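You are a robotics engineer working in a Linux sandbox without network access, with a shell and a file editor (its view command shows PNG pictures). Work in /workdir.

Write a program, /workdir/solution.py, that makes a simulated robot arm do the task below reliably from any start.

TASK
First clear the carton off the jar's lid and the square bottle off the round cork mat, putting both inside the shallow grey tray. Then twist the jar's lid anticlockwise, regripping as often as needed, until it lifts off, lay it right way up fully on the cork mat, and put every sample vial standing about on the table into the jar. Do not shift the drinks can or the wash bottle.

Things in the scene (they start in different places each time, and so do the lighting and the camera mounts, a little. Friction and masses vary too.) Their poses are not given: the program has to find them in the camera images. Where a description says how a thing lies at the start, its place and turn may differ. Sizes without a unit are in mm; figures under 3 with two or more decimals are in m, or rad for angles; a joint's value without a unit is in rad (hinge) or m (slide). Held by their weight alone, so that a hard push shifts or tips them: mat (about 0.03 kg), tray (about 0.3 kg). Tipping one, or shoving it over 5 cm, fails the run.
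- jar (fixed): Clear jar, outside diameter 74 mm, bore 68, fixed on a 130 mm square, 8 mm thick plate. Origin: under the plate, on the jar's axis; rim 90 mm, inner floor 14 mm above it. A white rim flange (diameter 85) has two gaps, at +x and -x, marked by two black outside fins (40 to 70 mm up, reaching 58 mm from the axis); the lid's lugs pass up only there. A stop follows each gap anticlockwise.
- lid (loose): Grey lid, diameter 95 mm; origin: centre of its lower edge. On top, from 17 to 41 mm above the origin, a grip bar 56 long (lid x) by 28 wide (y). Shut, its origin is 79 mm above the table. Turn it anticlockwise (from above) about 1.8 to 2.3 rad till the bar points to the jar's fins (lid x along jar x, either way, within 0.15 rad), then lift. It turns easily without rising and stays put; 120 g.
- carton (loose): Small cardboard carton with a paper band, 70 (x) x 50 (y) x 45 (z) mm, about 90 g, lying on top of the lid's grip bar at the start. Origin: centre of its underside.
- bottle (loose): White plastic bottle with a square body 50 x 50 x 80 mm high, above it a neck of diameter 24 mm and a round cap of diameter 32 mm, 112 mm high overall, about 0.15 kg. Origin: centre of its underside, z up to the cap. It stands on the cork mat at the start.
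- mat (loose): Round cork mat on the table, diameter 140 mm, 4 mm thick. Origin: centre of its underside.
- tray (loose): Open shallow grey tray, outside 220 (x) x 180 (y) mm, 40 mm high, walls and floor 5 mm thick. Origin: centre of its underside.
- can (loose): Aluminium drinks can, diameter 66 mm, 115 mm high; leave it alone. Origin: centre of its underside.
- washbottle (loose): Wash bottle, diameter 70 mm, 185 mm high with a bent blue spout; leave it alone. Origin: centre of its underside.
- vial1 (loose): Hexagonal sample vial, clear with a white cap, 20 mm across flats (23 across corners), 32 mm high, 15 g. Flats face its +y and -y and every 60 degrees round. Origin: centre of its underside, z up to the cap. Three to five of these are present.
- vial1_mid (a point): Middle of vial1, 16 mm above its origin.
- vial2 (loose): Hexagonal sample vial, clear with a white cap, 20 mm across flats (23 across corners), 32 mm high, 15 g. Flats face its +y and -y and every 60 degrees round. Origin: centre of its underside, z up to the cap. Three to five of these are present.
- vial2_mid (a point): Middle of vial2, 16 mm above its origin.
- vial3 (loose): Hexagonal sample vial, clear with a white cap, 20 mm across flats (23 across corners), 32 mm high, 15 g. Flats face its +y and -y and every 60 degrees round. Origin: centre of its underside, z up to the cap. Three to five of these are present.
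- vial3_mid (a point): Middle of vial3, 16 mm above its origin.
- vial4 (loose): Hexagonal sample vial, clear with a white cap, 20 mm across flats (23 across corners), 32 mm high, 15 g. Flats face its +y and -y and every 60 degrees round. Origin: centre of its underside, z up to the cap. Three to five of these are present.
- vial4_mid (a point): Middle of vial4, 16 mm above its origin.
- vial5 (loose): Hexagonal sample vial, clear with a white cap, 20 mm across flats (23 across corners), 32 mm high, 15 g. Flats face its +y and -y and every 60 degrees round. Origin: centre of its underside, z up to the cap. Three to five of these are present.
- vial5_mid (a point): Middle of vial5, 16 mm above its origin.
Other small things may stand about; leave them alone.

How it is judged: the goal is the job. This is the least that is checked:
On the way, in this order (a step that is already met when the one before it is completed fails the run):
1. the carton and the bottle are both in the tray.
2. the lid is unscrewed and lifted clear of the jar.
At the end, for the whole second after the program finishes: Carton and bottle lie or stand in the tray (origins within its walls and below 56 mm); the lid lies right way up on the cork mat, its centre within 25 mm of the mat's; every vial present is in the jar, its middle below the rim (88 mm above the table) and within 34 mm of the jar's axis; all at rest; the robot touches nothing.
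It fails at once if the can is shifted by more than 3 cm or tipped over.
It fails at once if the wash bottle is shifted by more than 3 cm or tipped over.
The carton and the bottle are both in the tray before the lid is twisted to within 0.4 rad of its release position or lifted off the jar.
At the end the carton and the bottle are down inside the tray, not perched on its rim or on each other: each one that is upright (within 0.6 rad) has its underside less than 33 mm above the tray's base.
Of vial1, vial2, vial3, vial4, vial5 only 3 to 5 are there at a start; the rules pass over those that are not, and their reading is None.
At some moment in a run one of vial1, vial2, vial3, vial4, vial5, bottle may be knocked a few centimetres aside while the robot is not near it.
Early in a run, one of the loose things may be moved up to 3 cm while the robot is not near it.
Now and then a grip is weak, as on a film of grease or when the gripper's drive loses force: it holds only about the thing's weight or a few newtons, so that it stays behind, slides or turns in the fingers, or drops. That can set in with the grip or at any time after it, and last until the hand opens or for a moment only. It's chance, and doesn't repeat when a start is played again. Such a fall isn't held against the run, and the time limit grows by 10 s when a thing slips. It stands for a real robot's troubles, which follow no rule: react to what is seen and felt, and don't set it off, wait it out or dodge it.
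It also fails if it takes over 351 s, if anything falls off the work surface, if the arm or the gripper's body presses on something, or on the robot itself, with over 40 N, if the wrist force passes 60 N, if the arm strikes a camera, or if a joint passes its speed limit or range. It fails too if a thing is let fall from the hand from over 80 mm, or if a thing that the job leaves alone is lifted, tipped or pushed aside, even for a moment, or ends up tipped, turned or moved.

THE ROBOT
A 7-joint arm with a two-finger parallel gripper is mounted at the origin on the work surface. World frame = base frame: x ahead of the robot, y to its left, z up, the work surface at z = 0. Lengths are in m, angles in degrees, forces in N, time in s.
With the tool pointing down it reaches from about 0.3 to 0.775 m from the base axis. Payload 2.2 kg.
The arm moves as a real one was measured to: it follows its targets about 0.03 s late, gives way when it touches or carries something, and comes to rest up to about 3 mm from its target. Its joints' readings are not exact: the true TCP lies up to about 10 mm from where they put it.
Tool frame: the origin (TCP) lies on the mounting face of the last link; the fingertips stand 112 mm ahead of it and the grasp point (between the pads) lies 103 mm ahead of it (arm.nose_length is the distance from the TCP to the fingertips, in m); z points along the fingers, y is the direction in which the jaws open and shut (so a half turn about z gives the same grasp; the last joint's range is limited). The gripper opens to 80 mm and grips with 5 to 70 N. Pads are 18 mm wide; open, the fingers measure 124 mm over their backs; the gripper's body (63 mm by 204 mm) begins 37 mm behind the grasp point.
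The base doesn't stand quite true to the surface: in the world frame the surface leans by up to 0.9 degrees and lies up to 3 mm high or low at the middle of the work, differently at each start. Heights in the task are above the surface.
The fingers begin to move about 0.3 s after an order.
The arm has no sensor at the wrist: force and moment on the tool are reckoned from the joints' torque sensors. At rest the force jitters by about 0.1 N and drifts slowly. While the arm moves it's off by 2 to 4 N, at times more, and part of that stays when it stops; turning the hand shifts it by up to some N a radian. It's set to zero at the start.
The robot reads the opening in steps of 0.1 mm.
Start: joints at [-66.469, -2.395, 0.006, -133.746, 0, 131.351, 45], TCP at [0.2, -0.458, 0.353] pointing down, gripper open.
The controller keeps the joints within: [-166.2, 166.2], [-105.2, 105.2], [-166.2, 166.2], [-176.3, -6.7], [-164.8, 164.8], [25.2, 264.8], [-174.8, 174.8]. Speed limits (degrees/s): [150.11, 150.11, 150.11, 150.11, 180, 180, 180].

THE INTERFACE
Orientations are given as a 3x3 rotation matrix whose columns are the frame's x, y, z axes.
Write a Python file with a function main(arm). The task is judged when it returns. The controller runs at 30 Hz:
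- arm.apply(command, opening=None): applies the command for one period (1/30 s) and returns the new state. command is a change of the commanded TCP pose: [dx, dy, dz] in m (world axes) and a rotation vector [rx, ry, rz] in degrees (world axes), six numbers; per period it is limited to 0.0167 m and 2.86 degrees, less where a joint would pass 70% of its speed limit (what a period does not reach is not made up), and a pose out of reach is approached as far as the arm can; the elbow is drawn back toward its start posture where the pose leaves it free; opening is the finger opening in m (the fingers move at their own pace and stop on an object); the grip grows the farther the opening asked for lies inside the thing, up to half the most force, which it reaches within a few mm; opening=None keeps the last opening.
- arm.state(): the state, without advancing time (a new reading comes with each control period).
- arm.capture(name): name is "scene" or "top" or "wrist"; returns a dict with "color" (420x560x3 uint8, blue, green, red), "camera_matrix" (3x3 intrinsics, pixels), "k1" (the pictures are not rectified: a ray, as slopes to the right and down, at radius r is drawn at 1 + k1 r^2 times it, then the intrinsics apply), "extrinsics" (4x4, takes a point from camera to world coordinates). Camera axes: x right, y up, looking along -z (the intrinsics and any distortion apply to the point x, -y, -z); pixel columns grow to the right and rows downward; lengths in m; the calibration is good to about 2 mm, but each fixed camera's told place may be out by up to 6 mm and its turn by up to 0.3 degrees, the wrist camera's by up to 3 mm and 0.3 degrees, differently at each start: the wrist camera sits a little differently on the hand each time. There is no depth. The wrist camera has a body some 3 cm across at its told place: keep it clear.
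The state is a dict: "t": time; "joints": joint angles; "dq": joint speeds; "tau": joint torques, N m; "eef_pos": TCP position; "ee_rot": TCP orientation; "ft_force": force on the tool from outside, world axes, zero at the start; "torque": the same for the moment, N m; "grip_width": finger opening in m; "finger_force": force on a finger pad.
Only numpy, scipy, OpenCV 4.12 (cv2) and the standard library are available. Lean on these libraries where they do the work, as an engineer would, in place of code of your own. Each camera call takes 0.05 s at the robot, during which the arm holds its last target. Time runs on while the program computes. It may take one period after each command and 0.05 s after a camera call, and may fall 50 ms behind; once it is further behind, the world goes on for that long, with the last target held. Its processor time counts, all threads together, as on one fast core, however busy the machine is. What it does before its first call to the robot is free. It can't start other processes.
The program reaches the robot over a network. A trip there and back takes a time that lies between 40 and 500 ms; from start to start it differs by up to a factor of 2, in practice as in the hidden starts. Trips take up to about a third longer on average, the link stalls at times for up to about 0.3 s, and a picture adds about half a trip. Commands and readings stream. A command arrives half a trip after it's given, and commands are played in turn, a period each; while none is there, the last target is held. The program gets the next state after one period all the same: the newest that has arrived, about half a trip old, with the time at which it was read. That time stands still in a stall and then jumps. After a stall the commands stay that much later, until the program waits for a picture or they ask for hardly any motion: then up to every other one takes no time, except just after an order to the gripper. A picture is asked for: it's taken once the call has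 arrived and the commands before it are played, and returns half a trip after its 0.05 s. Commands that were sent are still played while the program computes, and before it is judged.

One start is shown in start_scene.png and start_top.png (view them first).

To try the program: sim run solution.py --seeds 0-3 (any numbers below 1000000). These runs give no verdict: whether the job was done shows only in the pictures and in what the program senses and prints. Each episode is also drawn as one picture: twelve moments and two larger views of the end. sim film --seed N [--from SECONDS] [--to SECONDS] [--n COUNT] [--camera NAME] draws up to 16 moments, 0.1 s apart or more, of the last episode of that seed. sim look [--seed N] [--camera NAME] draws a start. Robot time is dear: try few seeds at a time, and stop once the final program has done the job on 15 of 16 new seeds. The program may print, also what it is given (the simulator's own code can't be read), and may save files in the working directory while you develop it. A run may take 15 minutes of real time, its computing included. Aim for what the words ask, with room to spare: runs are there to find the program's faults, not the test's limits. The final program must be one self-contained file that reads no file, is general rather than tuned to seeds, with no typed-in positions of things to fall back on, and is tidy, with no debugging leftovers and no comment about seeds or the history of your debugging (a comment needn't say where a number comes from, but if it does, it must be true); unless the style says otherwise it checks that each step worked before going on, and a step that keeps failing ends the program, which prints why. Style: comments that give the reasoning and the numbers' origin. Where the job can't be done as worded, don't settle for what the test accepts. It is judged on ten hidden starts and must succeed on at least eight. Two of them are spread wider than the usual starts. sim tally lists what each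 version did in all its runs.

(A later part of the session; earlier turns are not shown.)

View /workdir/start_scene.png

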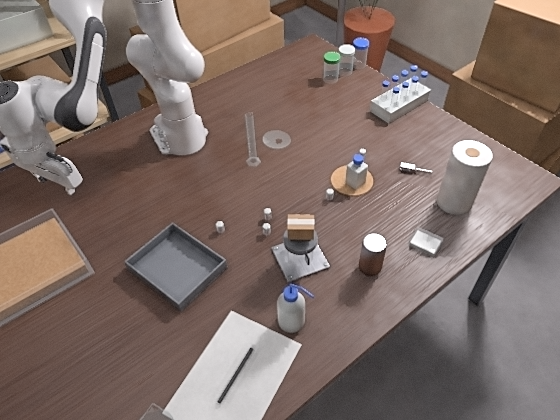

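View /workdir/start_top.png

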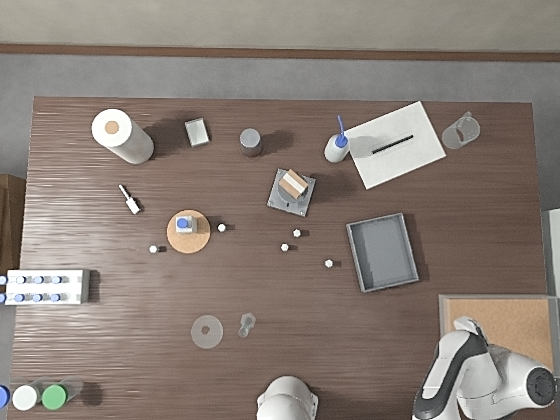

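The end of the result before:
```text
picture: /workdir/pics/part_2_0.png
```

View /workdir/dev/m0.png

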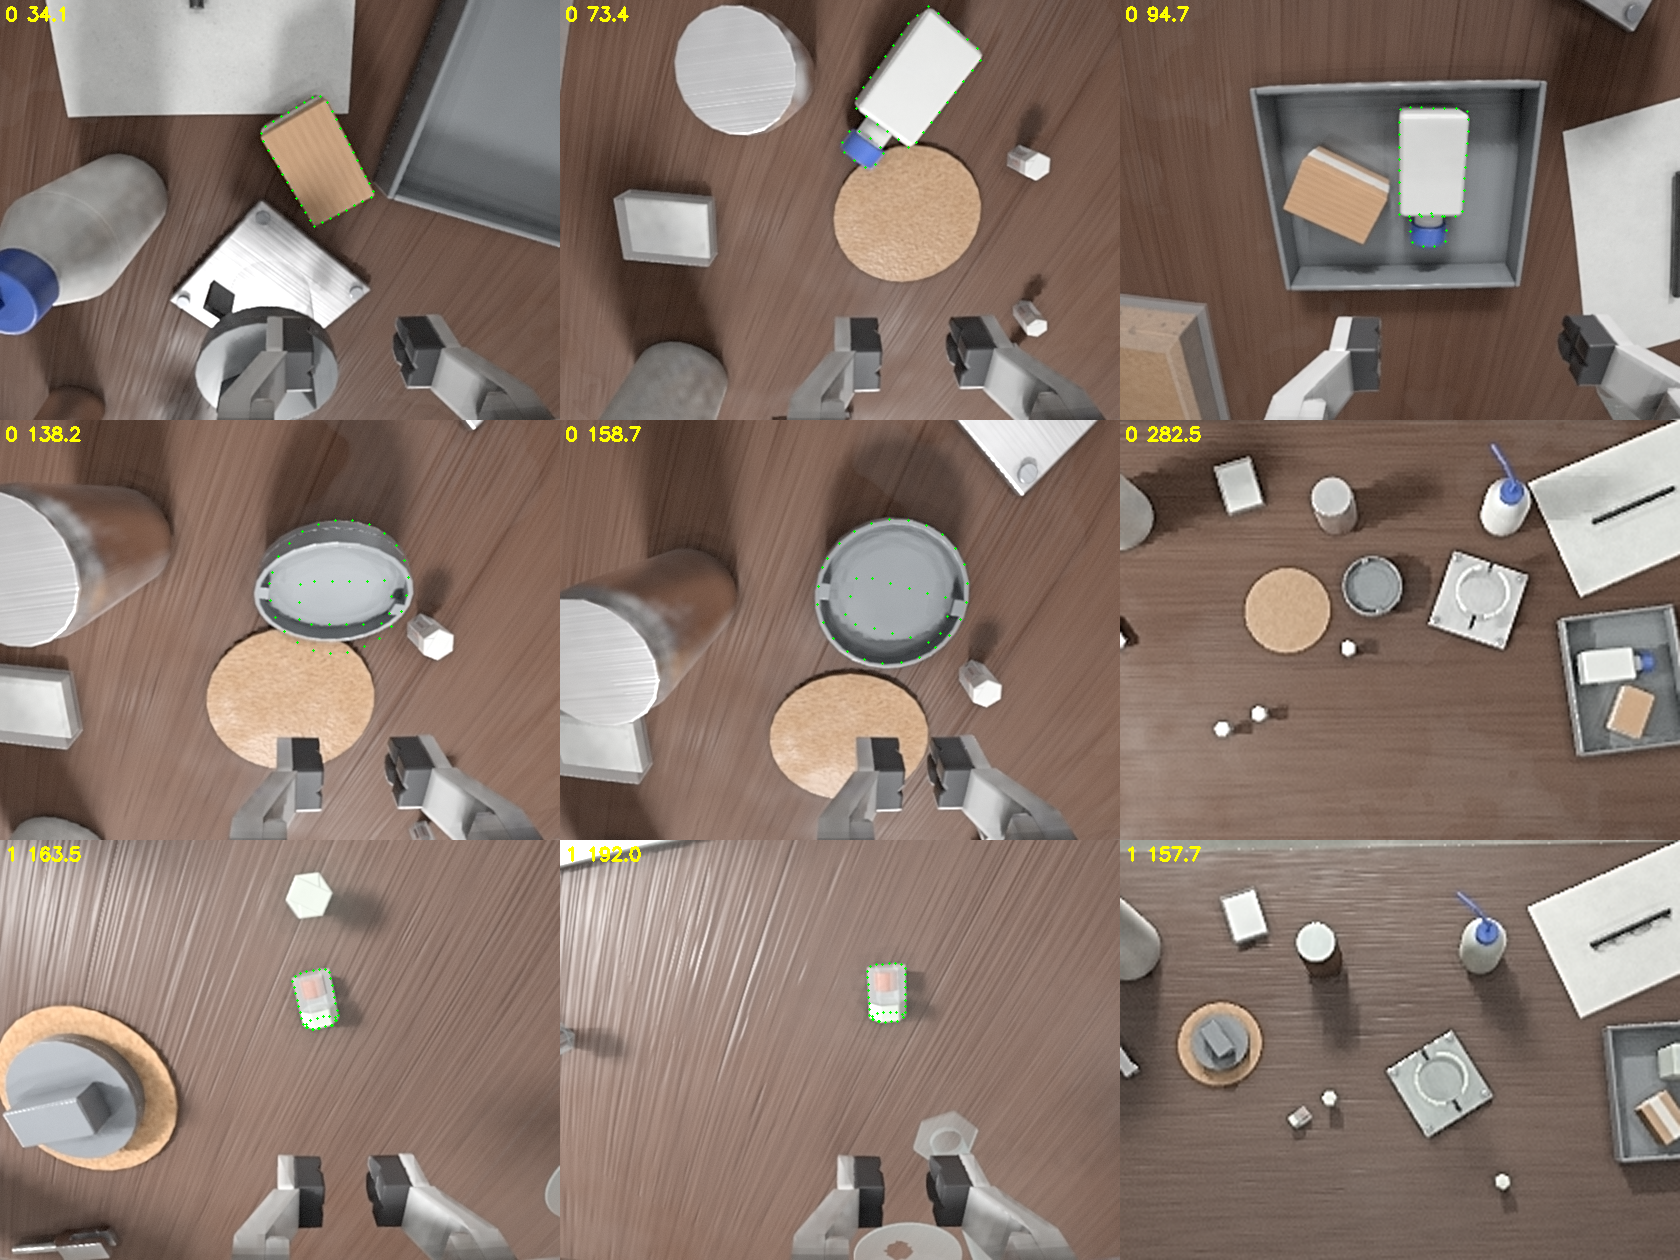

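```bash
cd /workdir; cat > dev/t_fp.py <<'E'
import sys,pickle; sys.path.insert(0,'.'); sys.path.insert(0,'dev')
from solution import *; from mont import mont
np.set_printoptions(precision=3,suppress=True,linewidth=220)
d=pickle.load(open('dev/data/s0.pkl','rb')); T,Sc=View(d['top']),View(d['scene'])
def tri(a,b):
    A=0;B=0
    for v,uv in((T,a),(Sc,b)):
        n=(np.array(uv)-v.middle)/v.focal; r=v.R@np.r_[n/(1+v.k1*n@n),1]; r/=np.linalg.norm(r); M=np.eye(3)-np.outer(r,r); A=A+M;B=B+M@v.eye
    return np.linalg.solve(A,B)
print('funnel rim',tri((210.5,332),(266,133)),'hole',tri((209.5,330),(269,135)),'cyl top',tri((245,332),(239.5,109)),'base',tri((251,321),(244,156)),'roll',tri((114,129),(464,145)))
ims=[];res=[]
for seed in (0,1,5,7):
    P,L,F=pickle.load(open(f'dev/data/run{seed}.pkl','rb'))
    for p in P[3::2]:
        if p['name']!='wrist': continue
        v=View(p,F[0][5]); c=v.eye+v.R[:,2]*(0.005-v.eye[2])/v.R[2,2]
        if v.eye[2]>.26: continue
        for dx,dy in product((-.06,.06),(-.06,.06)):
            sc,_,po=Job.best_fit(None,v,[(VIAL,VIAL_STANDING,c+[dx,dy,0]),(VIAL,VIAL_LYING,c+[dx,dy,0])],.06,.0007)
            u=v.project(po.p).astype(int); im=cv2.getRectSubPix(p['color'],(120,120),tuple(map(float,u)))
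            cv2.putText(im,f'{sc:.2f}'+'LS'[int(is_standing(po))],(0,14),0,.5,(0,255,0),2); res.append((sc,im))
res.sort(key=lambda x:-x[0]); cv2.imwrite('dev/m0.png',mont([r[1] for r in res[:140]],14))
E
python3 dev/t_fp.py
```

View /workdir/dev/m0.png

```text
funnel rim [0.215 0.25  0.036] hole [0.221 0.256 0.027] cyl top [0.249 0.123 0.222] base [0.246 0.126 0.024] roll [0.803 0.491 0.23 ]
```

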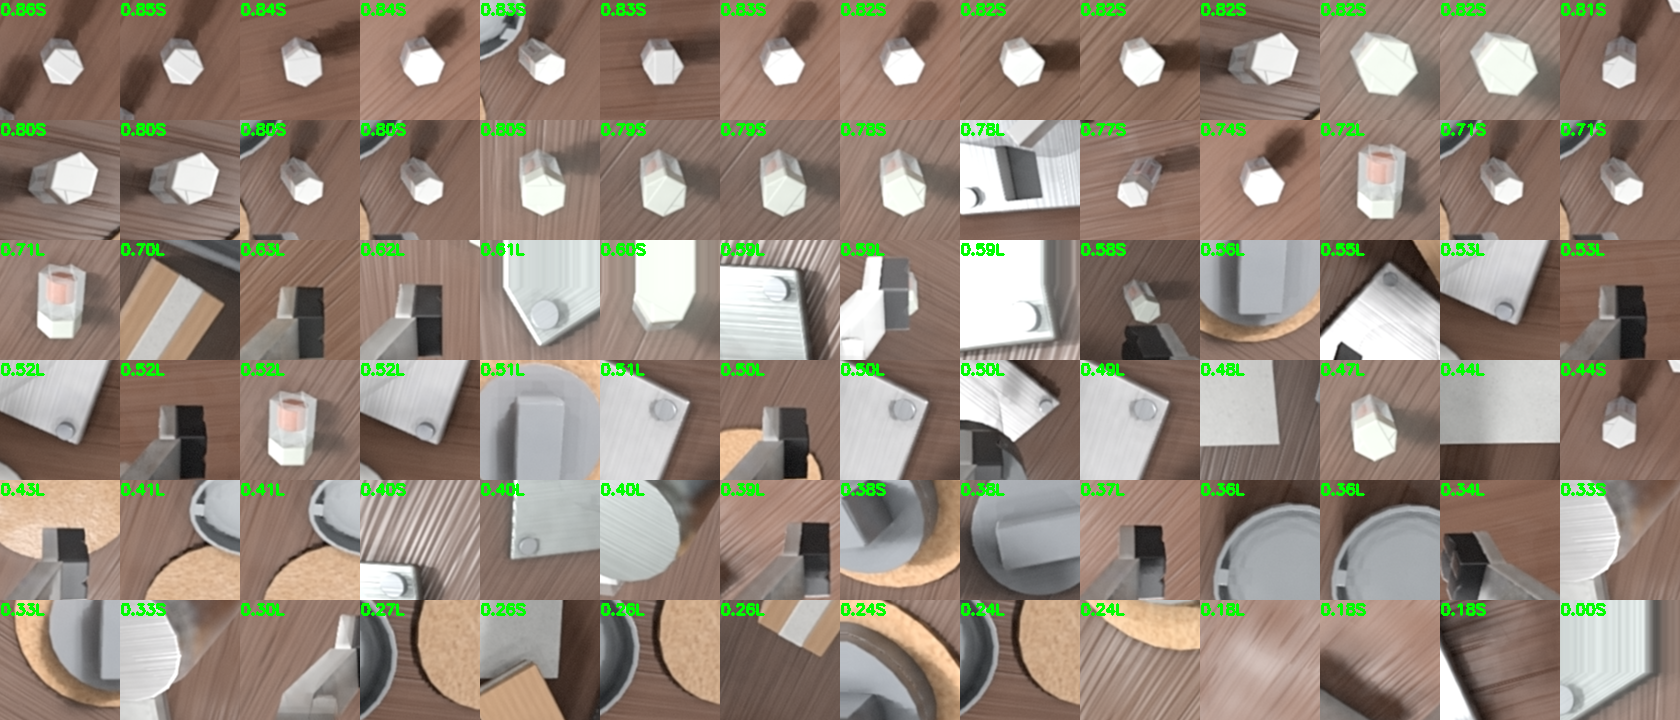

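```bash
cd /workdir; cat > dev/t_c.py <<'E'
import sys,pickle; sys.path.insert(0,'.'); sys.path.insert(0,'dev')
from solution import *; from mont import mont
np.set_printoptions(precision=3,suppress=True,linewidth=220)
ims=[]
P,L,F=pickle.load(open('dev/data/run1.pkl','rb'))
for i,nm,sc,p,R,sh in F:
    if nm=='VIAL' and abs(R[2,2])<.5:
        v=View(P[i],sh); print(v.sample(v.project(Pose(p,R)([[0,0,z] for z in np.arange(-.020,.021,.003)]))[None])[0].T.round())
for t in (157,186):
    q=min((x for x in P if x['name']=='top'),key=lambda x:abs(x['t']-t))
    print([(round(c),round(l,3),p[:2]) for c,l,p in bright_spots(View(q),AREA_MIDDLE+.022*UP,AREA_HALF) if c>15 and l<.045])
for seed in (0,7,6):
    P,L,F=pickle.load(open(f'dev/data/run{seed}.pkl','rb'))
    i,nm,sc,p,R,sh=F[0]; vs=[View(P[k],sh) for k in(i,i+1)]
    q,po,_=refine(vs,CARTON,Pose(p,R)); print(q,po.p,po.R[2])
    for k,v in zip((i,i+1),vs):
        im=cv2.resize(P[k]['color'],None,fx=2,fy=2,interpolation=cv2.INTER_CUBIC)
        for u in v.project(po(outline(v,CARTON,po,60)[0])): cv2.circle(im,tuple((u*2+.5).round().astype(int)),1,(0,255,0),-1)
        ims.append(cv2.getRectSubPix(im,(480,480),tuple(map(float,v.project(po.p)*2))))
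for s in (0,6,17):
    v=View(pickle.load(open(f'dev/data/s{s}.pkl','rb'))['top']); ims.append(cv2.resize(cv2.cvtColor((255*grey(cv2.GaussianBlur(v.lab,(0,0),1))).astype(np.uint8),cv2.COLOR_GRAY2BGR)[:,70:490],(480,480)))
cv2.imwrite('dev/m0.png',mont(ims,3))
E
python3 dev/t_c.py
```

View /workdir/dev/m0.png

```text
[[57. 70. 83. 80. 80. 78. 78. 86. 89. 84. 98. 97. 97. 93.]
 [ 7.  3.  3. 11. 13. 13. 10.  0. -2. -2. -3. -4. -3. -2.]
 [ 8.  4.  3. 10. 11. 12. 10.  1.  1.  1.  3.  4.  4.  4.]]
[[57. 69. 82. 79. 80. 78. 80. 86. 87. 84. 97. 96. 97. 86.]
 [ 7.  3.  2. 12. 13. 12. 11.  0. -1. -2. -3. -3. -4. -1.]
 [ 8.  3.  2. 11. 12. 12. 10.  2.  1.  1.  3.  3.  4.  5.]]
[(20, 0.013, array([ 0.224, -0.58 ])), (59, 0.02, array([ 0.392, -0.112])), (47, 0.029, array([0.496, 0.224])), (56, 0.018, array([0.532, 0.166])), (17, 0.044, array([ 0.6  , -0.404]))]
[(20, 0.01, array([ 0.224, -0.58 ])), (48, 0.029, array([0.33 , 0.056])), (56, 0.018, array([0.532, 0.166])), (17, 0.044, array([ 0.6  , -0.404]))]
0.7327720522880554 [ 0.664 -0.095  0.153] [ 0.112 -0.033  0.993]
0.8524999022483826 [0.568 0.128 0.149] [ 0.042 -0.01   0.999]
0.8197563290596008 [ 0.635 -0.082  0.151] [0.022 0.006 1.   ]
```

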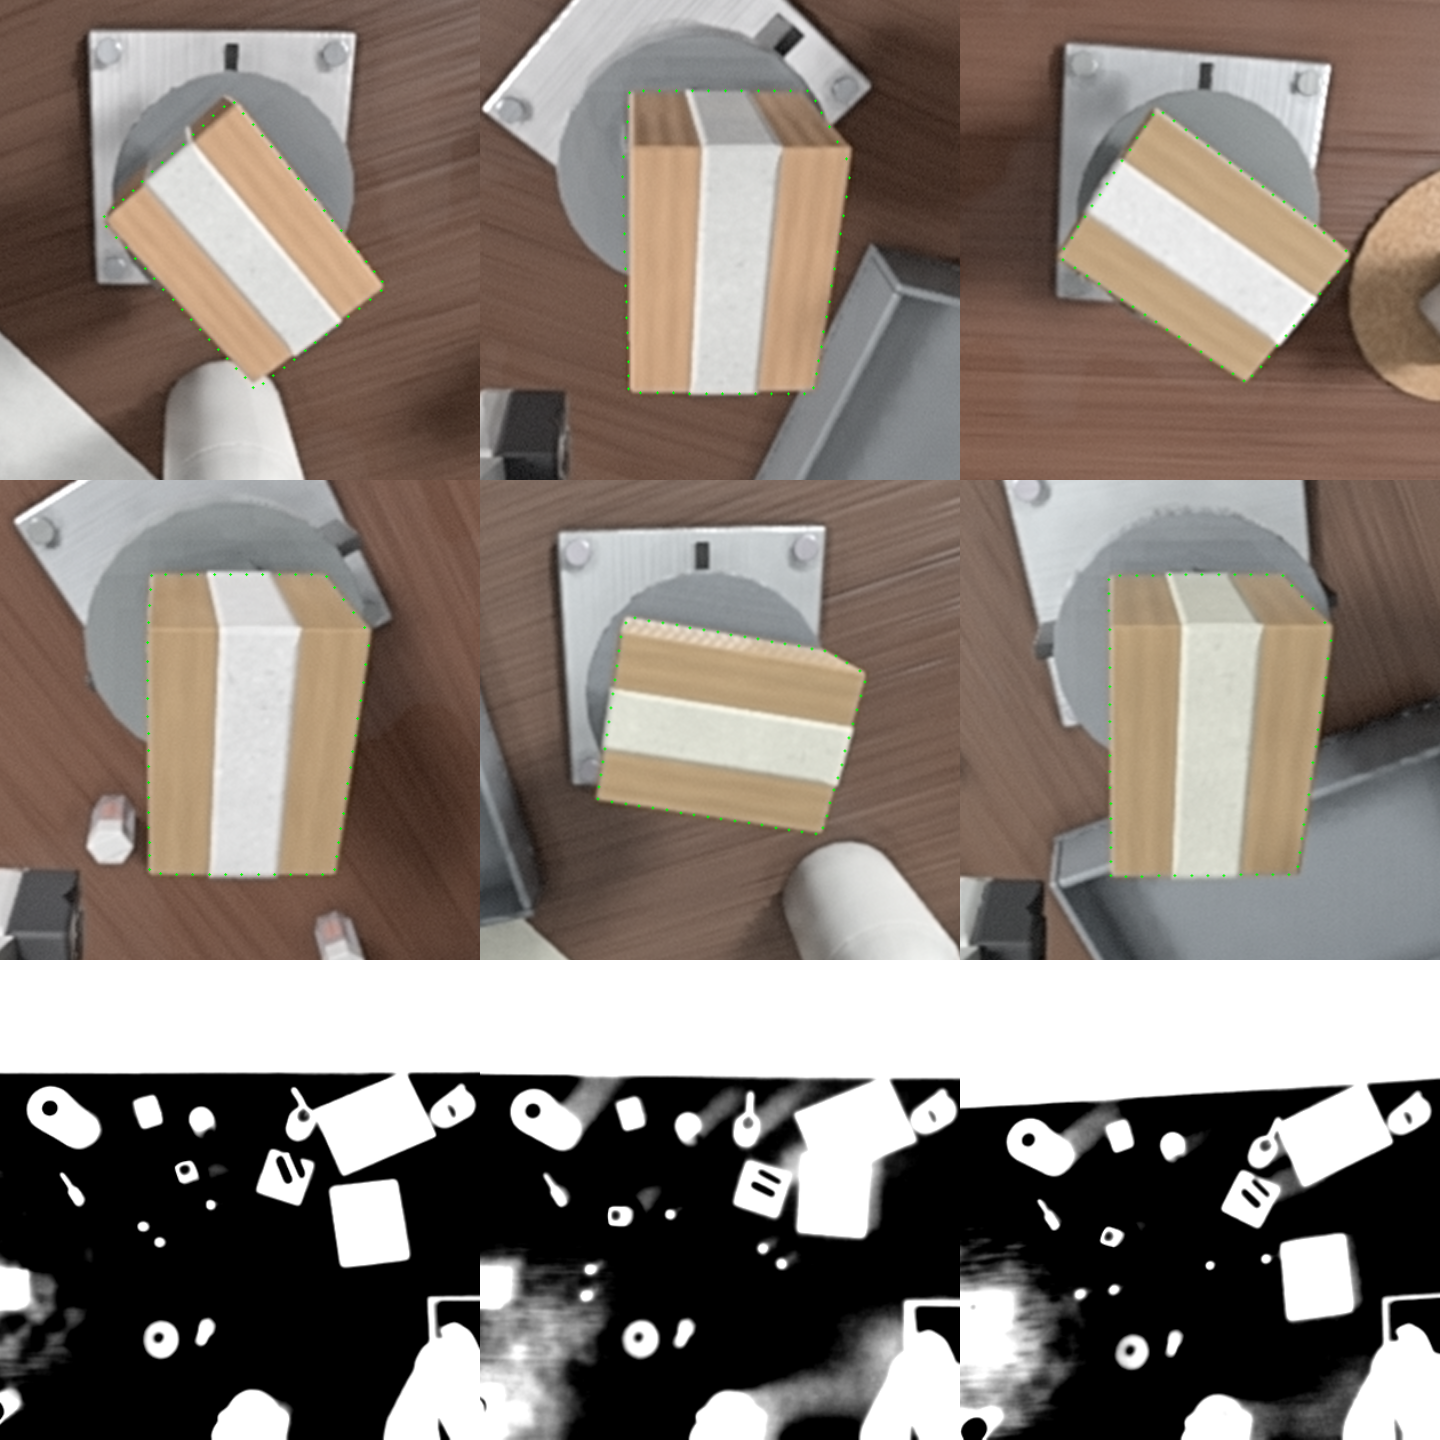

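```bash
cd /workdir; python3 - <<'E'
s=open('solution.py').read()
def rep(a,b,n=1):
    global s
    assert s.count(a)>=1,a
    assert n==0 or s.count(a)==n,(a,s.count(a))
    s=s.replace(a,b)
def between(a,b,new):
    global s
    i=s.index(a); j=s.index(b,i); s=s[:i]+new+s[j:]

rep("from scipy.spatial.transform","from scipy.spatial import KDTree\nfrom scipy.spatial.transform")
rep("prism(.010, .013, .013, 6), white)","prism(.016, .013, .013, 6), white)")
rep('''LEVEL = np.eye(3)
''','''def perched(rests):
    """The same rests with one side raised on something, such as the tray's rim or a vial."""
    tips = [Rotation.from_rotvec(0.4 * along(k * np.pi / 3)).as_matrix() for k in range(6)]
    return [Pose(rest.p + 0.015 * UP, tip @ rest.R) for rest in rests[::2] for tip in tips]


LEVEL = np.eye(3)
''')
rep("VIAL_STANDING = resting(LEVEL, .016, np.pi / 3, 6)","VIAL_STANDING = resting(LEVEL, .016, np.pi / 3, 6) + resting(turn(\"x\", np.pi), .016, np.pi / 3, 6)")
rep("CARTON_FLAT = resting(LEVEL, .0225, np.pi, 24)\nCARTON_RESTS = CARTON_FLAT + resting(ON_SIDE, .025, np.pi, 24) + resting(ON_END, .035, np.pi, 24)",
    "CARTON_RESTS = (resting(LEVEL, .0225, np.pi, 24) + resting(ON_SIDE, .025, np.pi, 24)\n                + resting(ON_END, .035, np.pi, 24))")
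rep('''    lab, _ = view.plan(centre, (np.array([nx, ny]) + rim + 0.5) * cell, cell)
''','''    lab, ground = view.plan(centre, (np.array([nx, ny]) + rim + 0.5) * cell, cell)
    shown = view.shows(view.project(ground), 1)
''')
rep("edges.append(strength / (strength + 1.5))","edges.append(shown * strength / (strength + 1.5))")
rep("centre = view.cast(at_height(base, z), z)","centre = at_height(base, z)")

between("    def toward(self","    @property\n    def possible",'''    def toward(self, goal, share, bow=0.0):
        """Part of the way to `goal`, on an arc round the base that is drawn in by `bow` at its middle."""
        def polar(s):
            return np.array([np.hypot(*s.p[:2]), heading(s.p), s.p[2], s.yaw, s.lean])
        radius, bearing, z, yaw, lean = (1 - share) * polar(self) + share * polar(goal)
        return Stance((radius - bow * np.sin(np.pi * share)) * along(bearing) + z * UP, yaw, lean)

''')
rep("def move(self, goal):","def move(self, goal, bow=0.0):")
rep("length = np.linalg.norm(goal.p - start.p)","length = np.hypot(np.linalg.norm(goal.p - start.p), 2.5 * bow)")
rep("self.step(start.toward(goal, share))","self.step(start.toward(goal, share, bow))")

between("def crowding(","# ---------------------------------------------------------------------------- the job","")
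rep('''        self.first_top = self.jar''','''        self.strays = None                      # whatever else is not bare wood
        self.first_top = self.jar''')

between("    def park(self):","    def get_bearings",'''    def note_strays(self, top):
        """Other things stand about. Their heights are unknown, so the hand merely prefers bare wood."""
        lab, points = top.plan(self.ground(AREA_MIDDLE) + 0.05 * UP, AREA_HALF + [0.05, 0.1], 0.006)
        points = points[grey(cv2.GaussianBlur(lab, (0, 0), 0.7)) > 0.8]
        known = (gaps(points, self.obstacles())[0].min(1) < 0.04) | self.in_tray(points)
        # The base stands in for the case that nothing else is there.
        self.strays = KDTree(np.vstack([points[~known & (apart(points.T, self.jar.p) > 0.11), :2], [0, 0]]))

    def park(self):
        self.travel(self.parked)
        self.hand.settle()

''')
rep('''        return self.survey(top)

    # ------------------------------------------------------------------------ moving''','''        cap = self.survey(top)
        self.note_strays(top)
        return self.mat.p if cap is None else cap

    # ------------------------------------------------------------------------ moving''')
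rep('''"""Find the jar, and on it calibrate the wrist camera's place and the top camera's frame."""''','''"""Find everything, and calibrate the cameras on the jar's plate. Gives the bottle's place."""''')
rep("return top.cast(max(caps, key=lambda blob: len(blob[1]))[0], z + 0.07) if caps else None",
    "# 70 mm is about midway between the heights of a standing and a lying bottle's cap.\n        return self.ground(top.cast(max(caps, key=lambda blob: len(blob[1]))[0], z + 0.07)) if caps else None")
rep("gives the bottle's cap, if seen.","gives the place of the bottle's cap, if seen.")

between("    def safe_height(","    def take(",'''    def crowding(self, stance, points, blocks):
        """Cost of a stance: 0 with 20 mm to spare all round, 1 for each block at 10 mm, infinite if too tight."""
        if not stance.possible:
            return np.inf
        clear = clearances(stance.pose(points), blocks)
        if clear.min() < 0.001:
            return np.inf
        stray = self.strays.query(stance.pose(self.hand.body[::2])[:, :2], distance_upper_bound=0.04)[0].min()
        return (np.maximum(2 - clear / 0.010, 0) ** 2).sum() + max(1 - stray / 0.04, 0)

    def safe_height(self, stances):
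        """Lowest height of the grasp point at which hand and load pass 18 mm clear of everything."""
        points = self.hand_points(max(self.hand.opening, self.hand.state["grip_width"]))
        height = 0.0
        for stance in stances:
            moved = stance.at(0).pose(points)
            beside, above = gaps(moved, self.obstacles())
            anywhere = self.ground(stance.p)[2] + 0.032 - moved[:, 2].min()     # a vial may have been knocked here
            height = max(height, anywhere, np.max(-above[beside < 0.018], initial=0))
        return height + 0.018

    def travel(self, goal):
        """Up, across and down to `goal`, or to as low above it as is safe.

        A load may slip at any time, so it goes round a tall thing rather than over it if it can.
        """
        start = self.hand.stance
        routes = []
        for bow in (0, 0.06, 0.12, 0.18, 0.24) if len(self.load) else (0,):
            path = [start.toward(goal, share, bow) for share in np.linspace(0, 1, 40)]
            # Nearer than 0.4 the wrist would hang over table that the survey does not cover.
            if bow == 0 or min(np.hypot(*stance.p[:2]) for stance in path) > 0.4:
                routes.append((self.safe_height(path), bow))
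        height, bow = min(routes, key=lambda route: route[0] + 0.15 * route[1])
        end = max(goal.p[2], self.safe_height([goal]))
        self.hand.move(start.at(max(start.p[2], height)))
        self.hand.move(goal.at(max(end, height)), bow)
        self.hand.move(goal.at(end))

    @staticmethod
    def yaws(angle, period):
        """The yaws equal to `angle` but for whole periods, over all that the last joint may allow."""
        return np.arange(-np.pi + (angle + np.pi) % period, 1.6 * np.pi, period)

    def roomiest(self, point, lean, blocks):
        """The stance at `point` with most room for hand and load, for a load whose turn does not matter."""
        points = self.hand_points(self.hand.state["grip_width"] + 0.016)
        stances = [Stance(point, yaw, lean) for yaw in self.yaws(self.hand.stance.yaw, np.pi / 12)]
        costs = [self.crowding(s, points, blocks) + 0.2 * abs(s.yaw - self.hand.stance.yaw) for s in stances]
        if min(costs) == np.inf:
            raise Failure(f"there is no room for the hand at {point.round(3)}")
        return stances[np.argmin(costs)]

    def sight(self, place, height):
        """A wrist picture from well above a thing of this height, with room for it to have moved."""
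        bearing, yaw = heading(place), self.hand.stance.yaw
        if 0.035 < apart(place, self.jar.p) < 0.1:      # from the outside, or the jar would hide it
            yaw = bearing + 0.8 + wrap(heading(place - self.jar.p) - bearing - 0.8, 2 * np.pi)
        yaw = bearing + np.clip(yaw - bearing, -1.6, 3.2)
        point = place - 0.03 * along(yaw)               # the camera sees little beyond itself
        point = np.clip(np.hypot(*point[:2]), 0.33, 0.74) * along(heading(point))
        self.travel(Stance(at_height(point, place[2] + height + 0.11), yaw))
        return self.look()

    def plan_grip(self, name, grips):
        """The grip, stance and opening with most room round them; upright and unturned if all else is equal."""
        blocks = self.obstacles(name)
        least, best = np.inf, None
        for lean, grip, room in product((0, .26, -.26, .52, -.52, .78, -.78), grips, (0.024, 0.012)):
            opening = min(grip.width + room, WIDEST)
            for yaw in self.yaws(grip.across + np.pi / 2, np.pi):
                stance = Stance(grip.point, yaw, lean)
                cost = grip.cost + 6 * abs(lean) + 1.2 * (room < 0.02) + 0.2 * abs(yaw - self.hand.stance.yaw)
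                if cost < least and stance.pose(self.hand.body)[:, 2].min() > self.ground(grip.point)[2] + 0.010:
                    cost += self.crowding(stance, self.hand_points(opening), blocks)
                    if cost < least:
                        least, best = cost, (grip, stance, opening)
        if best is None:
            raise Setback("there is no room for the hand")
        return best

''')
between("    def back_off(","    # ------------------------------------------------------------------------ carton and bottle",'''    def back_off(self, name, setback):
        """After a setback: let go, rise over whatever may have fallen, and clear the cameras' view."""
        self.say(f"{name}: {setback}")
        if self.hand.opening == 0:
            self.let_go(0.012)
        self.hand.move(self.hand.stance.at(max(self.hand.stance.p[2], self.parked.p[2])))
        self.park()

''')
between("    def best_fit(","    def off_wash",'''    def best_fit(self, view, options, reach, cell, allowed=None):
        """The best of several (shape, rests, base) in a wrist picture: (score, shape, pose)."""
        fits = []
        for shape, rests, base in options:
            score, pose = find(view, shape, rests, base, reach, cell, allowed)
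            quality, pose, _ = refine([view], shape, pose)
            fits.append((np.sqrt(max(score, 0) * quality), shape, pose))
        return max(fits, key=lambda fit: fit[0])

    def recognise(self, view, *searches):
        """Work through (options, reach), likeliest first, until one fits well: (shape, pose).

        Right fits were seen to score 0.6 to 0.85 and wrong ones up to 0.5.
        """
        fits = []
        for options, reach in searches:
            fits.append(self.best_fit(view, options, reach, 0.001, self.off_wash))
            if fits[-1][0] > 0.6:
                break
        score, shape, pose = max(fits, key=lambda fit: fit[0])
        if score < 0.4:
            raise Setback("the wrist camera does not see it")
        return shape, pose

    def see_carton(self, place):
        heights = [BAR_TOP, BAR_TOP - 0.024] if apart(place, self.jar.p) < 0.06 else [0.003]
        self.blocks["carton"] = [block(place, place[2] + heights[0] + 0.070, 0.06)]
        view = self.sight(place, heights[0] + 0.040)
        shape, pose = self.recognise(view, ([(CARTON, CARTON_RESTS, place + h * UP) for h in heights], 0.05),
                                     ([(CARTON, perched(CARTON_RESTS), place + heights[-1] * UP)], 0.04))
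        self.blocks["carton"] = [block_round(self.bulk(shape, pose))]
        return shape, pose, view

    def see_bottle(self, place):
        self.blocks["bottle"] = [block(place, place[2] + 0.120, 0.06)]
        view = self.sight(place, 0.100)
        low, high = place + 0.003 * UP, place + 0.045 * UP      # it may have fallen onto the carton
        # `place` is the cap's, and a lying bottle's origin is 0.1 from that.
        shape, pose = self.recognise(view, ([(CAP, ROUND, low)], 0.07), ([(BOTTLE, BOTTLE_LYING, low)], 0.14),
                                     ([(CAP, ROUND, high)], 0.05), ([(BOTTLE, BOTTLE_LYING, high)], 0.13),
                                     ([(BOTTLE, perched(BOTTLE_LYING), low)], 0.13))
        self.blocks["bottle"] = [block_round(self.bulk(shape, pose))]
        return shape, pose, view

''')
between("        best = (np.inf, None)\n        for x, y in product(xs","    def lies_in_tray",'''        blocks = self.obstacles()
        least, best = np.inf, None
        for x, y in product(xs, np.linspace(-.040, .040, 7)):
            point = at_height(self.tray([x, y, 0]), z)
            distance = min([apart(point, vial) for vial in self.vials] + [0.3])
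            for yaw in self.yaws(self.tray.yaw, np.pi / 6):
                stance = Stance(point, yaw, self.hand.stance.lean)
                cost = ((3 if first else -3) * distance + 0.1 * abs(yaw - self.hand.stance.yaw)
                        + 30 * max(np.hypot(*point[:2]) - 0.73, 0))     # keeps off the end of the reach
                if cost < least:
                    cost += self.crowding(stance, points, blocks)
                    if cost < least:
                        least, best = cost, stance
        if best is None:
            raise Failure(f"there is no room for the {name} in the tray")
        return best

''')
rep('''                    self.say(f"{name} is in the tray")
                    return
''','''                    self.say(f"{name} is in the tray")
                    return place
''')
rep('''"""Get a thing from `place` into the tray; `spot` finds it anew in a top picture."""''','''"""Get a thing from `place` into the tray and give its new place; `spot` finds it in a top picture."""''')
between("    def spot_bottle(","    # ------------------------------------------------------------------------ the lid","")
between("    def see_lid(","    def note_lid",'''    def see_lid(self, place):
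        # On the jar it is either seated or, if it has fallen back, resting on the flange.
        heights = [SEATED, RIM] if apart(place, self.jar.p) < 0.06 else [0.003]
        self.blocks["lid"] = [block(place, place[2] + heights[-1] + 0.041, 0.06)]
        view = self.sight(place, heights[-1] + 0.020)
        _, pose = self.recognise(view, ([(LID, LID_RESTS, place + h * UP) for h in heights], 0.04),
                                 ([(LID, perched(LID_RESTS), place + heights[0] * UP)], 0.04))
        self.note_lid(pose)
        return pose, view

''')
between("    def is_seated(","    def free_turn","")
between("    def lift_off(","    def lies_on_mat",'''    def unscrew(self, lid, view):
        """Grip the lid on the jar and turn it as far as one grip allows. Gives its new pose."""
        lid = self.take("lid", LID, lid, view, lambda pose: self.plan_twist(pose)[:3])
        angle = self.plan_twist(lid)[3]
        self.hand.twist(angle)
        self.say(f"lid turned by {angle:.2f} rad")
        return Pose(lid.p, turn("z", angle) @ lid.R)

    def lift_lid(self, lid):
        self.carry("lid", lid(prism(.095, 0, .017, 20)))
        low = self.hand.stance.p[2]
        # 30 mm takes its lower edge well over the rim. It weighs 1.2 N; far more means the lugs have caught.
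        if self.hand.feel(low + 0.030, 14) is not None:
            raise Setback("it does not come free")
        if not self.hand.firm:
            # Were it to fall while half over the rim, it could land upside down.
            self.hand.feel(low)
            raise Setback("the grip is weak")
        self.say("lid is lifted")

    def lay_on_mat(self):
        point = self.mat.p + (0.004 + self.hang()) * UP
        if not self.set_down(self.roomiest(point, self.hand.stance.lean, self.obstacles())):
            raise Failure("something lies on the mat")
        self.blocks["lid"] = [block_round(self.hand.stance.pose(self.load))]
        self.let_go()

''')
rep('''        # It is fully on the mat up to 22.5 mm off the middle.
        return apart(lid.p, self.mat.p) < 0.015 and lid.R[2, 2] > np.cos(0.12)''','''        # It is fully on the mat up to 22.5 mm off the middle. Upside down it would seem 24 mm higher.
        return apart(lid.p, self.mat.p) < 0.015 and lid.p[2] < self.mat.p[2] + 0.016 and lid.R[2, 2] > np.cos(0.15)''')
between("                if not self.is_seated(lid):","                self.lay_on_mat()",'''                if apart(lid.p, self.jar.p) < 0.010:
                    lid = self.unscrew(lid, view)
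                    if abs(self.turn_left(lid)) > 0.02:
                        self.let_go()
                        continue
                else:
                    lid = self.take("lid", LID, lid, view, lambda pose: self.plan_grip("lid", lid_grips(pose)))
                self.lift_lid(lid)
''')
between("    def check_grip(","    def open(",'''    @property
    def firm(self):
        return self.state["finger_force"] > 15      # a sound grip reads 35 N

''')
rep("        self.check_grip()\n",'''        if not self.firm:
            raise Setback("the grip is weak")
''',2)

between("    def see_vial(","    def put_in_jar",'''    def see_vial(self, place):
        """The vial at or near `place`, with the picture; None if there is none."""
        def in_the_open(points):
            flat = points.reshape(-1, 3)
            beside, _ = gaps(flat, self.obstacles("vials", "tray"))
            return (beside.min(1) > 0.002).reshape(points.shape[:-1])

        view = self.sight(place, 0.020)
        for reach in (0.020, 0.075):        # the second in case it has been knocked aside
            standing, lying = (self.best_fit(view, [(VIAL, rests, place)], reach, 0.0007, in_the_open)
                               for rests in (VIAL_STANDING, VIAL_LYING))
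            # A lying vial's outline is a plain oblong, like a fin's or a band's; its pink sample tells it apart.
            sample = view.sample(view.project(lying[2](np.outer([-.009, -.006, -.003], UP)))[None])
            lying = (lying[0] * (0.7 + 0.3 * ramp(sample[..., 1].mean(), 3, 8)), *lying[1:])
            score, _, pose = max(standing, lying, key=lambda fit: fit[0])
            if score > 0.57:
                return pose, view
        return None

''')
rep("stance = self.roomiest(point, [Stance(point, yaw) for yaw in self.yaws(self.hand.stance.yaw, np.pi / 12)])",'stance = self.roomiest(point, 0.0, self.obstacles("jar", "fins"))')
rep("(0.005 if radius else 0.012)","(0.004 if radius else 0.012)")
between("    def fetch_vial(","def main(",'''    def fetch_vial(self, place):
        """Put the vial at about `place` into the jar; False if there is none."""
        seen = self.see_vial(place)
        if seen is None:
            self.note_vials([p for p in self.vials if p is not place])
            return False
        pose, view = seen
        # It may not be the one looked for, but a neighbour; either way it is the nearest on the list.
        self.note_vials(sorted(self.vials, key=lambda p: apart(p, pose.p))[1:])
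        pose = self.take("vial", VIAL, pose, view, lambda pose: self.plan_grip("vial", vial_grips(pose)))
        self.carry("vial", pose(VIAL.parts[0]))
        self.put_in_jar(is_standing(pose) and self.hand.stance.lean == 0)
        self.count += 1
        self.say(f"vial {self.count} is in the jar")
        return True

    def vials_left(self, earlier, empty):
        """Places that either fixed camera finds suspect, but for those already found `empty`.

        The scene camera sees the strip behind the jar that is hidden from the top one.
        """
        places = []
        for name, before in earlier.items():
            for place in self.spot_vials(self.fixed_view(name), before):
                if all(apart(place, other) > 0.025 for other in places + empty):
                    places.append(place)
        return places

    def fill_jar(self):
        self.park()
        earlier = {name: self.fixed_view(name) for name in ("top", "scene")}
        self.survey(earlier["top"])
        expected = len(self.vials)
        self.say(f"{expected} vials seen")
        empty, round_jar = [], []
        for _ in range(ATTEMPTS + 4):
            try:
                while self.vials:
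                    # Those far from the jar go first: a hard one nearby then has fewer neighbours.
                    place = max(self.vials, key=lambda p: apart(p, self.jar.p))
                    if not self.fetch_vial(place):
                        empty.append(place)
                while round_jar and self.count < expected:
                    if not self.fetch_vial(round_jar[0]):
                        round_jar.pop(0)
                self.park()
            except Setback as setback:
                self.back_off("vial", setback)
                empty = []
                # A vial that has fallen against the jar is hard for the fixed cameras to make out.
                round_jar = [self.ground(self.jar([.06 * np.cos(a), .06 * np.sin(a), 0]))
                             for a in np.pi / 4 + np.arange(4) * np.pi / 2]
            self.note_vials(self.vials_left(earlier, empty))
            if not self.vials and not (round_jar and self.count < expected):
                if self.count < expected:
                    self.say(f"{expected - self.count} slipped and cannot be seen outside the jar")
                return
        raise Failure("could not get every vial into the jar")

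    def run(self):
        bottle = self.get_bearings()
        carton = self.stow("carton", self.jar.p, self.see_carton, carton_grips, self.spot_carton)
        self.stow("bottle", bottle, self.see_bottle, bottle_grips, self.survey)
        # Once more, as the bottle may have disturbed it and the lid must not be turned before both are in.
        self.stow("carton", carton, self.see_carton, carton_grips, self.spot_carton)
        self.park()
        self.survey(self.fixed_view())
        self.open_jar()
        self.fill_jar()


''')
rep("def put_in_jar(self, standing, count):","def put_in_jar(self, standing):")
rep("enumerate(spots, count)","enumerate(spots, self.count)")
rep("        self.strays = None ","        self.count = 0                          # vials put into the jar\n        self.strays = None ")
rep("return top.cast(max(caps","return top.cast(max(caps",0) if "return top.cast(max(caps" in s else None
open('solution.py','w').write(s)
E
python3 -m pyflakes solution.py 2>/dev/null; python3 -c "import solution"
cat > dev/dropB.py <<'E'
import sys; sys.path.insert(0,'/workdir/dev')
import drops
main=drops.make({'carton':[('tray',.17)],'bottle':[('tray',.20)],'vial':[('jar',.13),None,('jar',.09),None,('jar',.06)]})
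E
dev/go.sh dev/dropB.py 3-4
```

```text
seed 3: ran (274.22 s, 8.39 s of it while the program computed)
  peaks (forces smoothed over 0.04 s; joint_speed as a share of its limit): {'wrist_N': 10.66, 'joint_speed': 0.48}
  printed:
     11.1 s  jar at [ 0.673 -0.103  0.005]; wrist camera off by [ 0.1 -2.   0.4] mm, top camera by [2.6 7.1 4.5] mm
     13.1 s     fit CARTON 0.65 [ 0.6678 -0.1061  0.1483] up[0.01 1.   0.04]
     19.8 s     took [ 0.669  -0.1061  0.1447] up[0.01 1.   0.03] hand [ 0.669  -0.1061  0.1477] yaw 77 lean 0.0 w 0.0496 F [-2.3 -2.4 -1.2]
     21.1 s     TEST DROP at [ 0.6303 -0.1908  0.1756]
     22.2 s  carton: it slipped from the fingers
     29.9 s     fit CARTON 0.67 [ 0.5647 -0.3118  0.031 ] up[ 0.02 -0.    1.  ]
     29.9 s  carton is in the tray
     34.2 s     fit CAP 0.80 [0.6017 0.239  0.0052] up[-0.  0.  1.]
     39.5 s  bottle: the fingers closed to 0 mm, not 32
     52.6 s     fit CAP 0.73 [0.5763 0.3092 0.0022] up[-0.  0.  1.]
     57.1 s     took [0.5802 0.3075 0.0109] up[0. 0. 1.] hand [0.5802 0.3075 0.1139] yaw -60 lean 0.0 w 0.0313 F [-0.2 -2.1 -4. ]
     61.1 s     TEST DROP at [ 0.5323 -0.1431  0.1753]
     62.2 s  bottle: it slipped from the fingers
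     70.8 s     fit CAP 0.39 [ 0.572  -0.2738  0.0025] up[-0.  0.  1.]
     70.8 s     fit BOTTLE 0.53 [ 0.5593 -0.1626  0.0296] up[-1.   -0.07  0.01]
     70.8 s     fit CAP 0.30 [ 0.5783 -0.274   0.0461] up[-0. -0.  1.]
     70.8 s     fit BOTTLE 0.36 [ 0.5748 -0.1717  0.0712] up[-1.   -0.03 -0.02]
     70.8 s     fit BOTTLE 0.42 [ 0.5632 -0.1769  0.0385] up[-0.92 -0.05  0.38]
     77.1 s     took [ 0.561  -0.1668  0.0249] up[-0.96  0.02  0.28] hand [ 0.5601 -0.209   0.0394] yaw -91 lean 0.0 w 0.0499 F [ 0.4 -1.4 -1.8]
                touch 10.6 short
     86.6 s     fit CAP 0.32 [ 0.6722 -0.3697  0.0073] up[0. 0. 1.]
     86.6 s     fit BOTTLE 0.65 [ 0.5744 -0.3671  0.03  ] up[-1.    0.05 -0.  ]
     86.6 s  bottle is in the tray
     88.0 s     fit CARTON 0.79 [ 0.5639 -0.312   0.0306] up[ 0.03 -0.    1.  ]
     88.0 s  carton is in the tray
     96.1 s     fit LID 0.69 [ 0.6726 -0.1036  0.086 ] up[ 0.02 -0.01  1.  ]
    102.7 s     took [ 0.6724 -0.1032  0.0855] up[ 0.01 -0.02  1.  ] hand [ 0.6718 -0.1033  0.1175] yaw -12 lean 0.0 w 0.0560 F [-1.2 -0.2 -1.7]
    105.1 s  lid turned by 1.16 rad
    107.2 s     fit LID 0.67 [ 0.6718 -0.1036  0.084 ] up[-0.03  0.01  1.  ]
    115.4 s     took [ 0.672  -0.1033  0.0844] up[-0.02  0.01  1.  ] hand [ 0.6715 -0.1027  0.1164] yaw -37 lean 0.0 w 0.0279 F [ 0.2  0.4 -3.3]
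    117.6 s  lid turned by 1.02 rad
    120.3 s  lid is lifted
                touch 13.7 short
    128.3 s     fit LID 0.73 [0.6019 0.2531 0.0093] up[ 0.   -0.02  1.  ]
    128.3 s     fit MAT 0.82 [0.5982 0.2553 0.0064] up[0.01 0.   1.  ]
    128.3 s  lid is on the mat, 4 mm off its middle
    133.9 s  4 vials seen
    140.7 s     fit VIAL 0.81 [0.5158 0.4169 0.0253] up[0. 0. 1.]
    140.7 s     fit VIAL 0.49 [0.5048 0.4176 0.0151] up[-0.  1.  0.]
    148.9 s     took [0.5144 0.4175 0.0213] up[0.01 0.   1.  ] hand [0.5144 0.4175 0.0343] yaw 86 lean 0.0 w 0.0197 F [-3.8 -2.2 -2.4]
    151.6 s     TEST DROP at [0.6895 0.0237 0.1416]
    152.7 s  vial: it slipped from the fingers
    165.7 s     fit VIAL 0.83 [0.3952 0.2139 0.0218] up[0. 0. 1.]
    165.7 s     fit VIAL 0.46 [0.386  0.2149 0.0148] up[-0.  1.  0.]
    171.1 s     took [0.3943 0.2151 0.0179] up[0.01 0.01 1.  ] hand [0.3943 0.2151 0.0309] yaw -41 lean 0.0 w 0.0197 F [ 0.2 -0.  -2. ]
    171.6 s  vial: it slipped from the fingers
    183.7 s     fit VIAL 0.83 [0.3963 0.2151 0.0217] up[0. 0. 1.]
    183.7 s     fit VIAL 0.41 [0.3975 0.2223 0.0137] up[ 0.  1. -0.]
    188.9 s     took [0.3955 0.2162 0.0181] up[0.01 0.01 1.  ] hand [0.3955 0.2162 0.0311] yaw -41 lean 0.0 w 0.0195 F [-0.7 -0.5 -2.3]
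    192.5 s     TEST DROP at [ 0.6519 -0.0185  0.1416]
    193.5 s  vial: it slipped from the fingers
    206.3 s     fit VIAL 0.84 [0.5482 0.1363 0.0239] up[0.01 0.   1.  ]
    206.3 s     fit VIAL 0.46 [0.5499 0.1375 0.0142] up[-0.  1. -0.]
    211.3 s     took [0.5471 0.1371 0.0205] up[ 0.01 -0.    1.  ] hand [0.5471 0.1371 0.0335] yaw -83 lean 0.0 w 0.0197 F [ 0.7 -2.6 -2.6]
    223.7 s  vial 1 is in the jar
    225.0 s     fit VIAL 0.84 [0.5091 0.0119 0.0216] up[ 0.01 -0.01  1.  ]
    225.0 s     fit VIAL 0.45 [0.5171 0.008  0.0144] up[ 0.  1. -0.]
    230.4 s     took [0.511  0.0123 0.0171] up[ 0.02 -0.01  1.  ] hand [0.511  0.0123 0.0301] yaw 139 lean 0.0 w 0.0197 F [-1.2 -3.1 -1.4]
    231.7 s     TEST DROP at [ 0.6285 -0.0654  0.1417]
    232.7 s  vial: it slipped from the fingers
    245.4 s     fit VIAL 0.43 [0.6624 0.0862 0.0253] up[-0.  0.  1.]
    245.4 s     fit VIAL 0.78 [0.6549 0.0837 0.0215] up[-0.  1.  0.]
    245.4 s     fit VIAL 0.43 [0.6624 0.0862 0.0253] up[-0.  0.  1.]
    245.4 s     fit VIAL 0.78 [0.6549 0.0837 0.0215] up[-0.  1.  0.]
    249.2 s     fit VIAL 0.50 [ 0.7556 -0.0703  0.0258] up[ 0.  0. -1.]
    249.2 s     fit VIAL 0.41 [ 0.7496 -0.0729  0.0132] up[-0.  1. -0.]
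    249.2 s     fit VIAL 0.50 [ 0.7556 -0.0703  0.0258] up[ 0.  0. -1.]
    249.2 s     fit VIAL 0.54 [ 0.7064 -0.0376  0.0148] up[0. 1. 0.]
    254.3 s     fit VIAL 0.32 [ 0.6352 -0.1532  0.0214] up[-0.01  0.   -1.  ]
    254.3 s     fit VIAL 0.59 [ 0.6391 -0.1477  0.0154] up[0. 1. 0.]
    254.3 s     fit VIAL 0.44 [ 0.6198 -0.0831  0.0197] up[-0. -0.  1.]
    254.3 s     fit VIAL 0.70 [ 0.6173 -0.093   0.0073] up[-0.  1. -0.]
    258.2 s     fit VIAL 0.36 [ 0.7108 -0.1474  0.0212] up[ 0. -0.  1.]
    258.2 s     fit VIAL 0.55 [ 0.7386 -0.136   0.0167] up[-0.    1.   -0.01]
    258.2 s     fit VIAL 0.36 [ 0.7108 -0.1474  0.0212] up[ 0. -0.  1.]
    258.2 s     fit VIAL 0.55 [ 0.7386 -0.136   0.0167] up[-0.    1.   -0.01]
    262.0 s     fit VIAL 0.38 [ 0.7045 -0.03    0.0187] up[-0.  0. -1.]
    262.0 s     fit VIAL 0.56 [ 0.706  -0.0369  0.0154] up[ 0.    1.   -0.01]
    262.0 s     fit VIAL 0.52 [ 0.7554 -0.0706  0.0232] up[ 0.01  0.   -1.  ]
    262.0 s     fit VIAL 0.57 [ 0.7257 -0.103   0.0258] up[-0.  1. -0.]
    265.8 s     fit VIAL 0.37 [ 0.6027 -0.0703  0.0213] up[-0. -0. -1.]
    265.8 s     fit VIAL 0.62 [ 0.6051 -0.0758  0.0136] up[ 0.  1. -0.]
    265.8 s     fit VIAL 0.37 [ 0.6027 -0.0703  0.0213] up[-0. -0. -1.]
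    265.8 s     fit VIAL 0.62 [ 0.6051 -0.0758  0.0136] up[ 0.  1. -0.]
    271.9 s  3 slipped and cannot be seen outside the jar
    271.9 s  done
    REC 1600a9
seed 4: ran (195.61 s, 5.51 s of it while the program computed)
  peaks (forces smoothed over 0.04 s; joint_speed as a share of its limit): {'wrist_N': 42.16, 'joint_speed': 0.44}
  printed:
     10.6 s  jar at [ 0.546 -0.022  0.004]; wrist camera off by [ 0.4 -2.1  0.4] mm, top camera by [ 5.6 -1.4  4.4] mm
     12.1 s     fit CARTON 0.69 [ 0.5431 -0.0235  0.1459] up[0.05 0.01 1.  ]
     20.6 s     took [ 0.5424 -0.024   0.1484] up[0.05 0.   1.  ] hand [ 0.5424 -0.024   0.1498] yaw 41 lean 0.0 w 0.0496 F [8.  0.8 0.7]
     22.3 s     TEST DROP at [ 0.5562 -0.1971  0.1738]
     23.4 s  carton: it slipped from the fingers
     31.1 s     fit CARTON 0.72 [ 0.5367 -0.3195  0.0334] up[-0.03  1.    0.  ]
     31.1 s  carton is in the tray
     35.3 s     fit CAP 0.77 [0.5492 0.2118 0.0051] up[-0.  0.  1.]
     41.7 s     took [0.5508 0.2108 0.0113] up[-0.  0.  1.] hand [0.5508 0.2108 0.1143] yaw -60 lean 0.0 w 0.0312 F [ 1.5 -0.4  0.4]
     45.0 s     TEST DROP at [ 0.629  -0.1813  0.2454]
     46.1 s  bottle: it slipped from the fingers
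     53.3 s     fit CAP 0.37 [ 0.613  -0.4446  0.0072] up[-0.  0.  1.]
     53.3 s     fit BOTTLE 0.66 [ 0.5945 -0.3406  0.0367] up[-1.   -0.03 -0.04]
     53.3 s  bottle is in the tray
     55.0 s     fit CARTON 0.71 [ 0.5335 -0.3204  0.0318] up[0.03 0.09 1.  ]
     55.0 s  carton is in the tray
     63.1 s     fit LID 0.71 [ 0.5468 -0.0229  0.0857] up[-0.   -0.01  1.  ]
     71.0 s     took [ 0.5459 -0.0222  0.0828] up[-0.01 -0.03  1.  ] hand [ 0.5455 -0.0213  0.1148] yaw 42 lean 0.0 w 0.0279 F [8.6 0.1 2.5]
     75.4 s  lid turned by 2.18 rad
     78.2 s  lid is lifted
                touch 12.9 short
     86.8 s     fit LID 0.69 [0.5739 0.2106 0.0108] up[-0.01  0.01  1.  ]
     86.8 s     fit MAT 0.77 [0.5693 0.2072 0.0069] up[-0.  0.  1.]
     86.8 s  lid is on the mat, 6 mm off its middle
     93.1 s  3 vials seen
     99.3 s     fit VIAL 0.80 [0.4796 0.2805 0.0246] up[-0.01  0.    1.  ]
     99.3 s     fit VIAL 0.42 [0.4762 0.2892 0.0163] up[0. 1. 0.]
    104.5 s     took [0.4792 0.2807 0.0235] up[-0.01  0.    1.  ] hand [0.4792 0.2807 0.0365] yaw -53 lean 0.0 w 0.0197 F [ 2.4 -0.   0.4]
    106.1 s     TEST DROP at [0.55   0.1069 0.1416]
    107.1 s  vial: it slipped from the fingers
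    117.0 s     fit VIAL 0.64 [ 0.4603 -0.167   0.024 ] up[-0. -0.  1.]
    117.0 s     fit VIAL 0.34 [ 0.4626 -0.1634  0.0139] up[ 0.  1. -0.]
    121.9 s     took [ 0.4603 -0.1672  0.0243] up[-0.01 -0.    1.  ] hand [ 0.4603 -0.1672  0.0373] yaw -70 lean 0.0 w 0.0197 F [ 1.5  2.2 -0.6]
                touch 3.3 short
    127.3 s  vial 1 is in the jar
    128.9 s     fit VIAL 0.80 [0.4233 0.0352 0.0233] up[-0. -0.  1.]
    128.9 s     fit VIAL 0.44 [0.4253 0.0365 0.0142] up[ 0.  1. -0.]
    139.7 s     took [0.4225 0.0364 0.0198] up[-0.  0.  1.] hand [0.4225 0.0364 0.0328] yaw 163 lean 0.0 w 0.0197 F [5.4 6.4 0.1]
    140.8 s     TEST DROP at [0.4702 0.0185 0.1415]
    141.8 s  vial: it slipped from the fingers
    155.1 s     fit VIAL 0.37 [0.5294 0.0897 0.0199] up[-0. -0. -1.]
    155.1 s     fit VIAL 0.75 [0.5263 0.0805 0.018 ] up[ 0.  1. -0.]
                touch 7.4 short
    165.6 s     took [0.5256 0.0814 0.0142] up[ 0.    1.   -0.01] hand [0.5256 0.0814 0.0206] yaw 105 lean 0.0 w 0.0318 F [8.9 5.5 0.1]
                touch 5.3 short
    172.7 s  the fingers are slow to open
    173.1 s  vial 2 is in the jar
    174.9 s     fit VIAL 0.31 [ 0.4789 -0.0624  0.0223] up[-0. -0. -1.]
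    174.9 s     fit VIAL 0.58 [ 0.485  -0.0635  0.0143] up[ 0.    1.   -0.01]
    174.9 s     fit VIAL 0.33 [0.5222 0.0225 0.022 ] up[-0.  0.  1.]
    174.9 s     fit VIAL 0.58 [ 0.485  -0.0635  0.0143] up[ 0.    1.   -0.01]
    181.5 s     fit VIAL 0.35 [ 0.5907 -0.0652  0.0207] up[-0.  0. -1.]
    181.5 s     fit VIAL 0.52 [ 0.5711 -0.0773  0.0145] up[-0.  1.  0.]
    181.5 s     fit VIAL 0.35 [ 0.5907 -0.0652  0.0207] up[-0.  0. -1.]
    181.5 s     fit VIAL 0.58 [ 0.5976 -0.0138  0.0155] up[ 0.  1. -0.]
    184.2 s     fit VIAL 0.41 [0.6124 0.0181 0.022 ] up[ 0.  0. -1.]
    184.2 s     fit VIAL 0.57 [0.6066 0.0193 0.0124] up[ 0.  1. -0.]
    184.2 s     fit VIAL 0.41 [0.6124 0.0181 0.022 ] up[ 0.  0. -1.]
    184.2 s     fit VIAL 0.62 [ 0.5883 -0.0572  0.0173] up[0. 1. 0.]
    187.6 s     fit VIAL 0.43 [0.5067 0.045  0.0218] up[ 0. -0. -1.]
    187.6 s     fit VIAL 0.62 [0.5053 0.039  0.0149] up[-0.  1.  0.]
    187.6 s     fit VIAL 0.43 [0.5067 0.045  0.0218] up[ 0. -0. -1.]
    187.6 s     fit VIAL 0.62 [0.5053 0.039  0.0149] up[-0.  1.  0.]
    193.2 s  1 slipped and cannot be seen outside the jar
    193.2 s  done
    REC 7c13d6
seed 3 drawn, picture: /workdir/pics/film_27_3.png
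seed 4 drawn, picture: /workdir/pics/film_27_4.png
2 run
```

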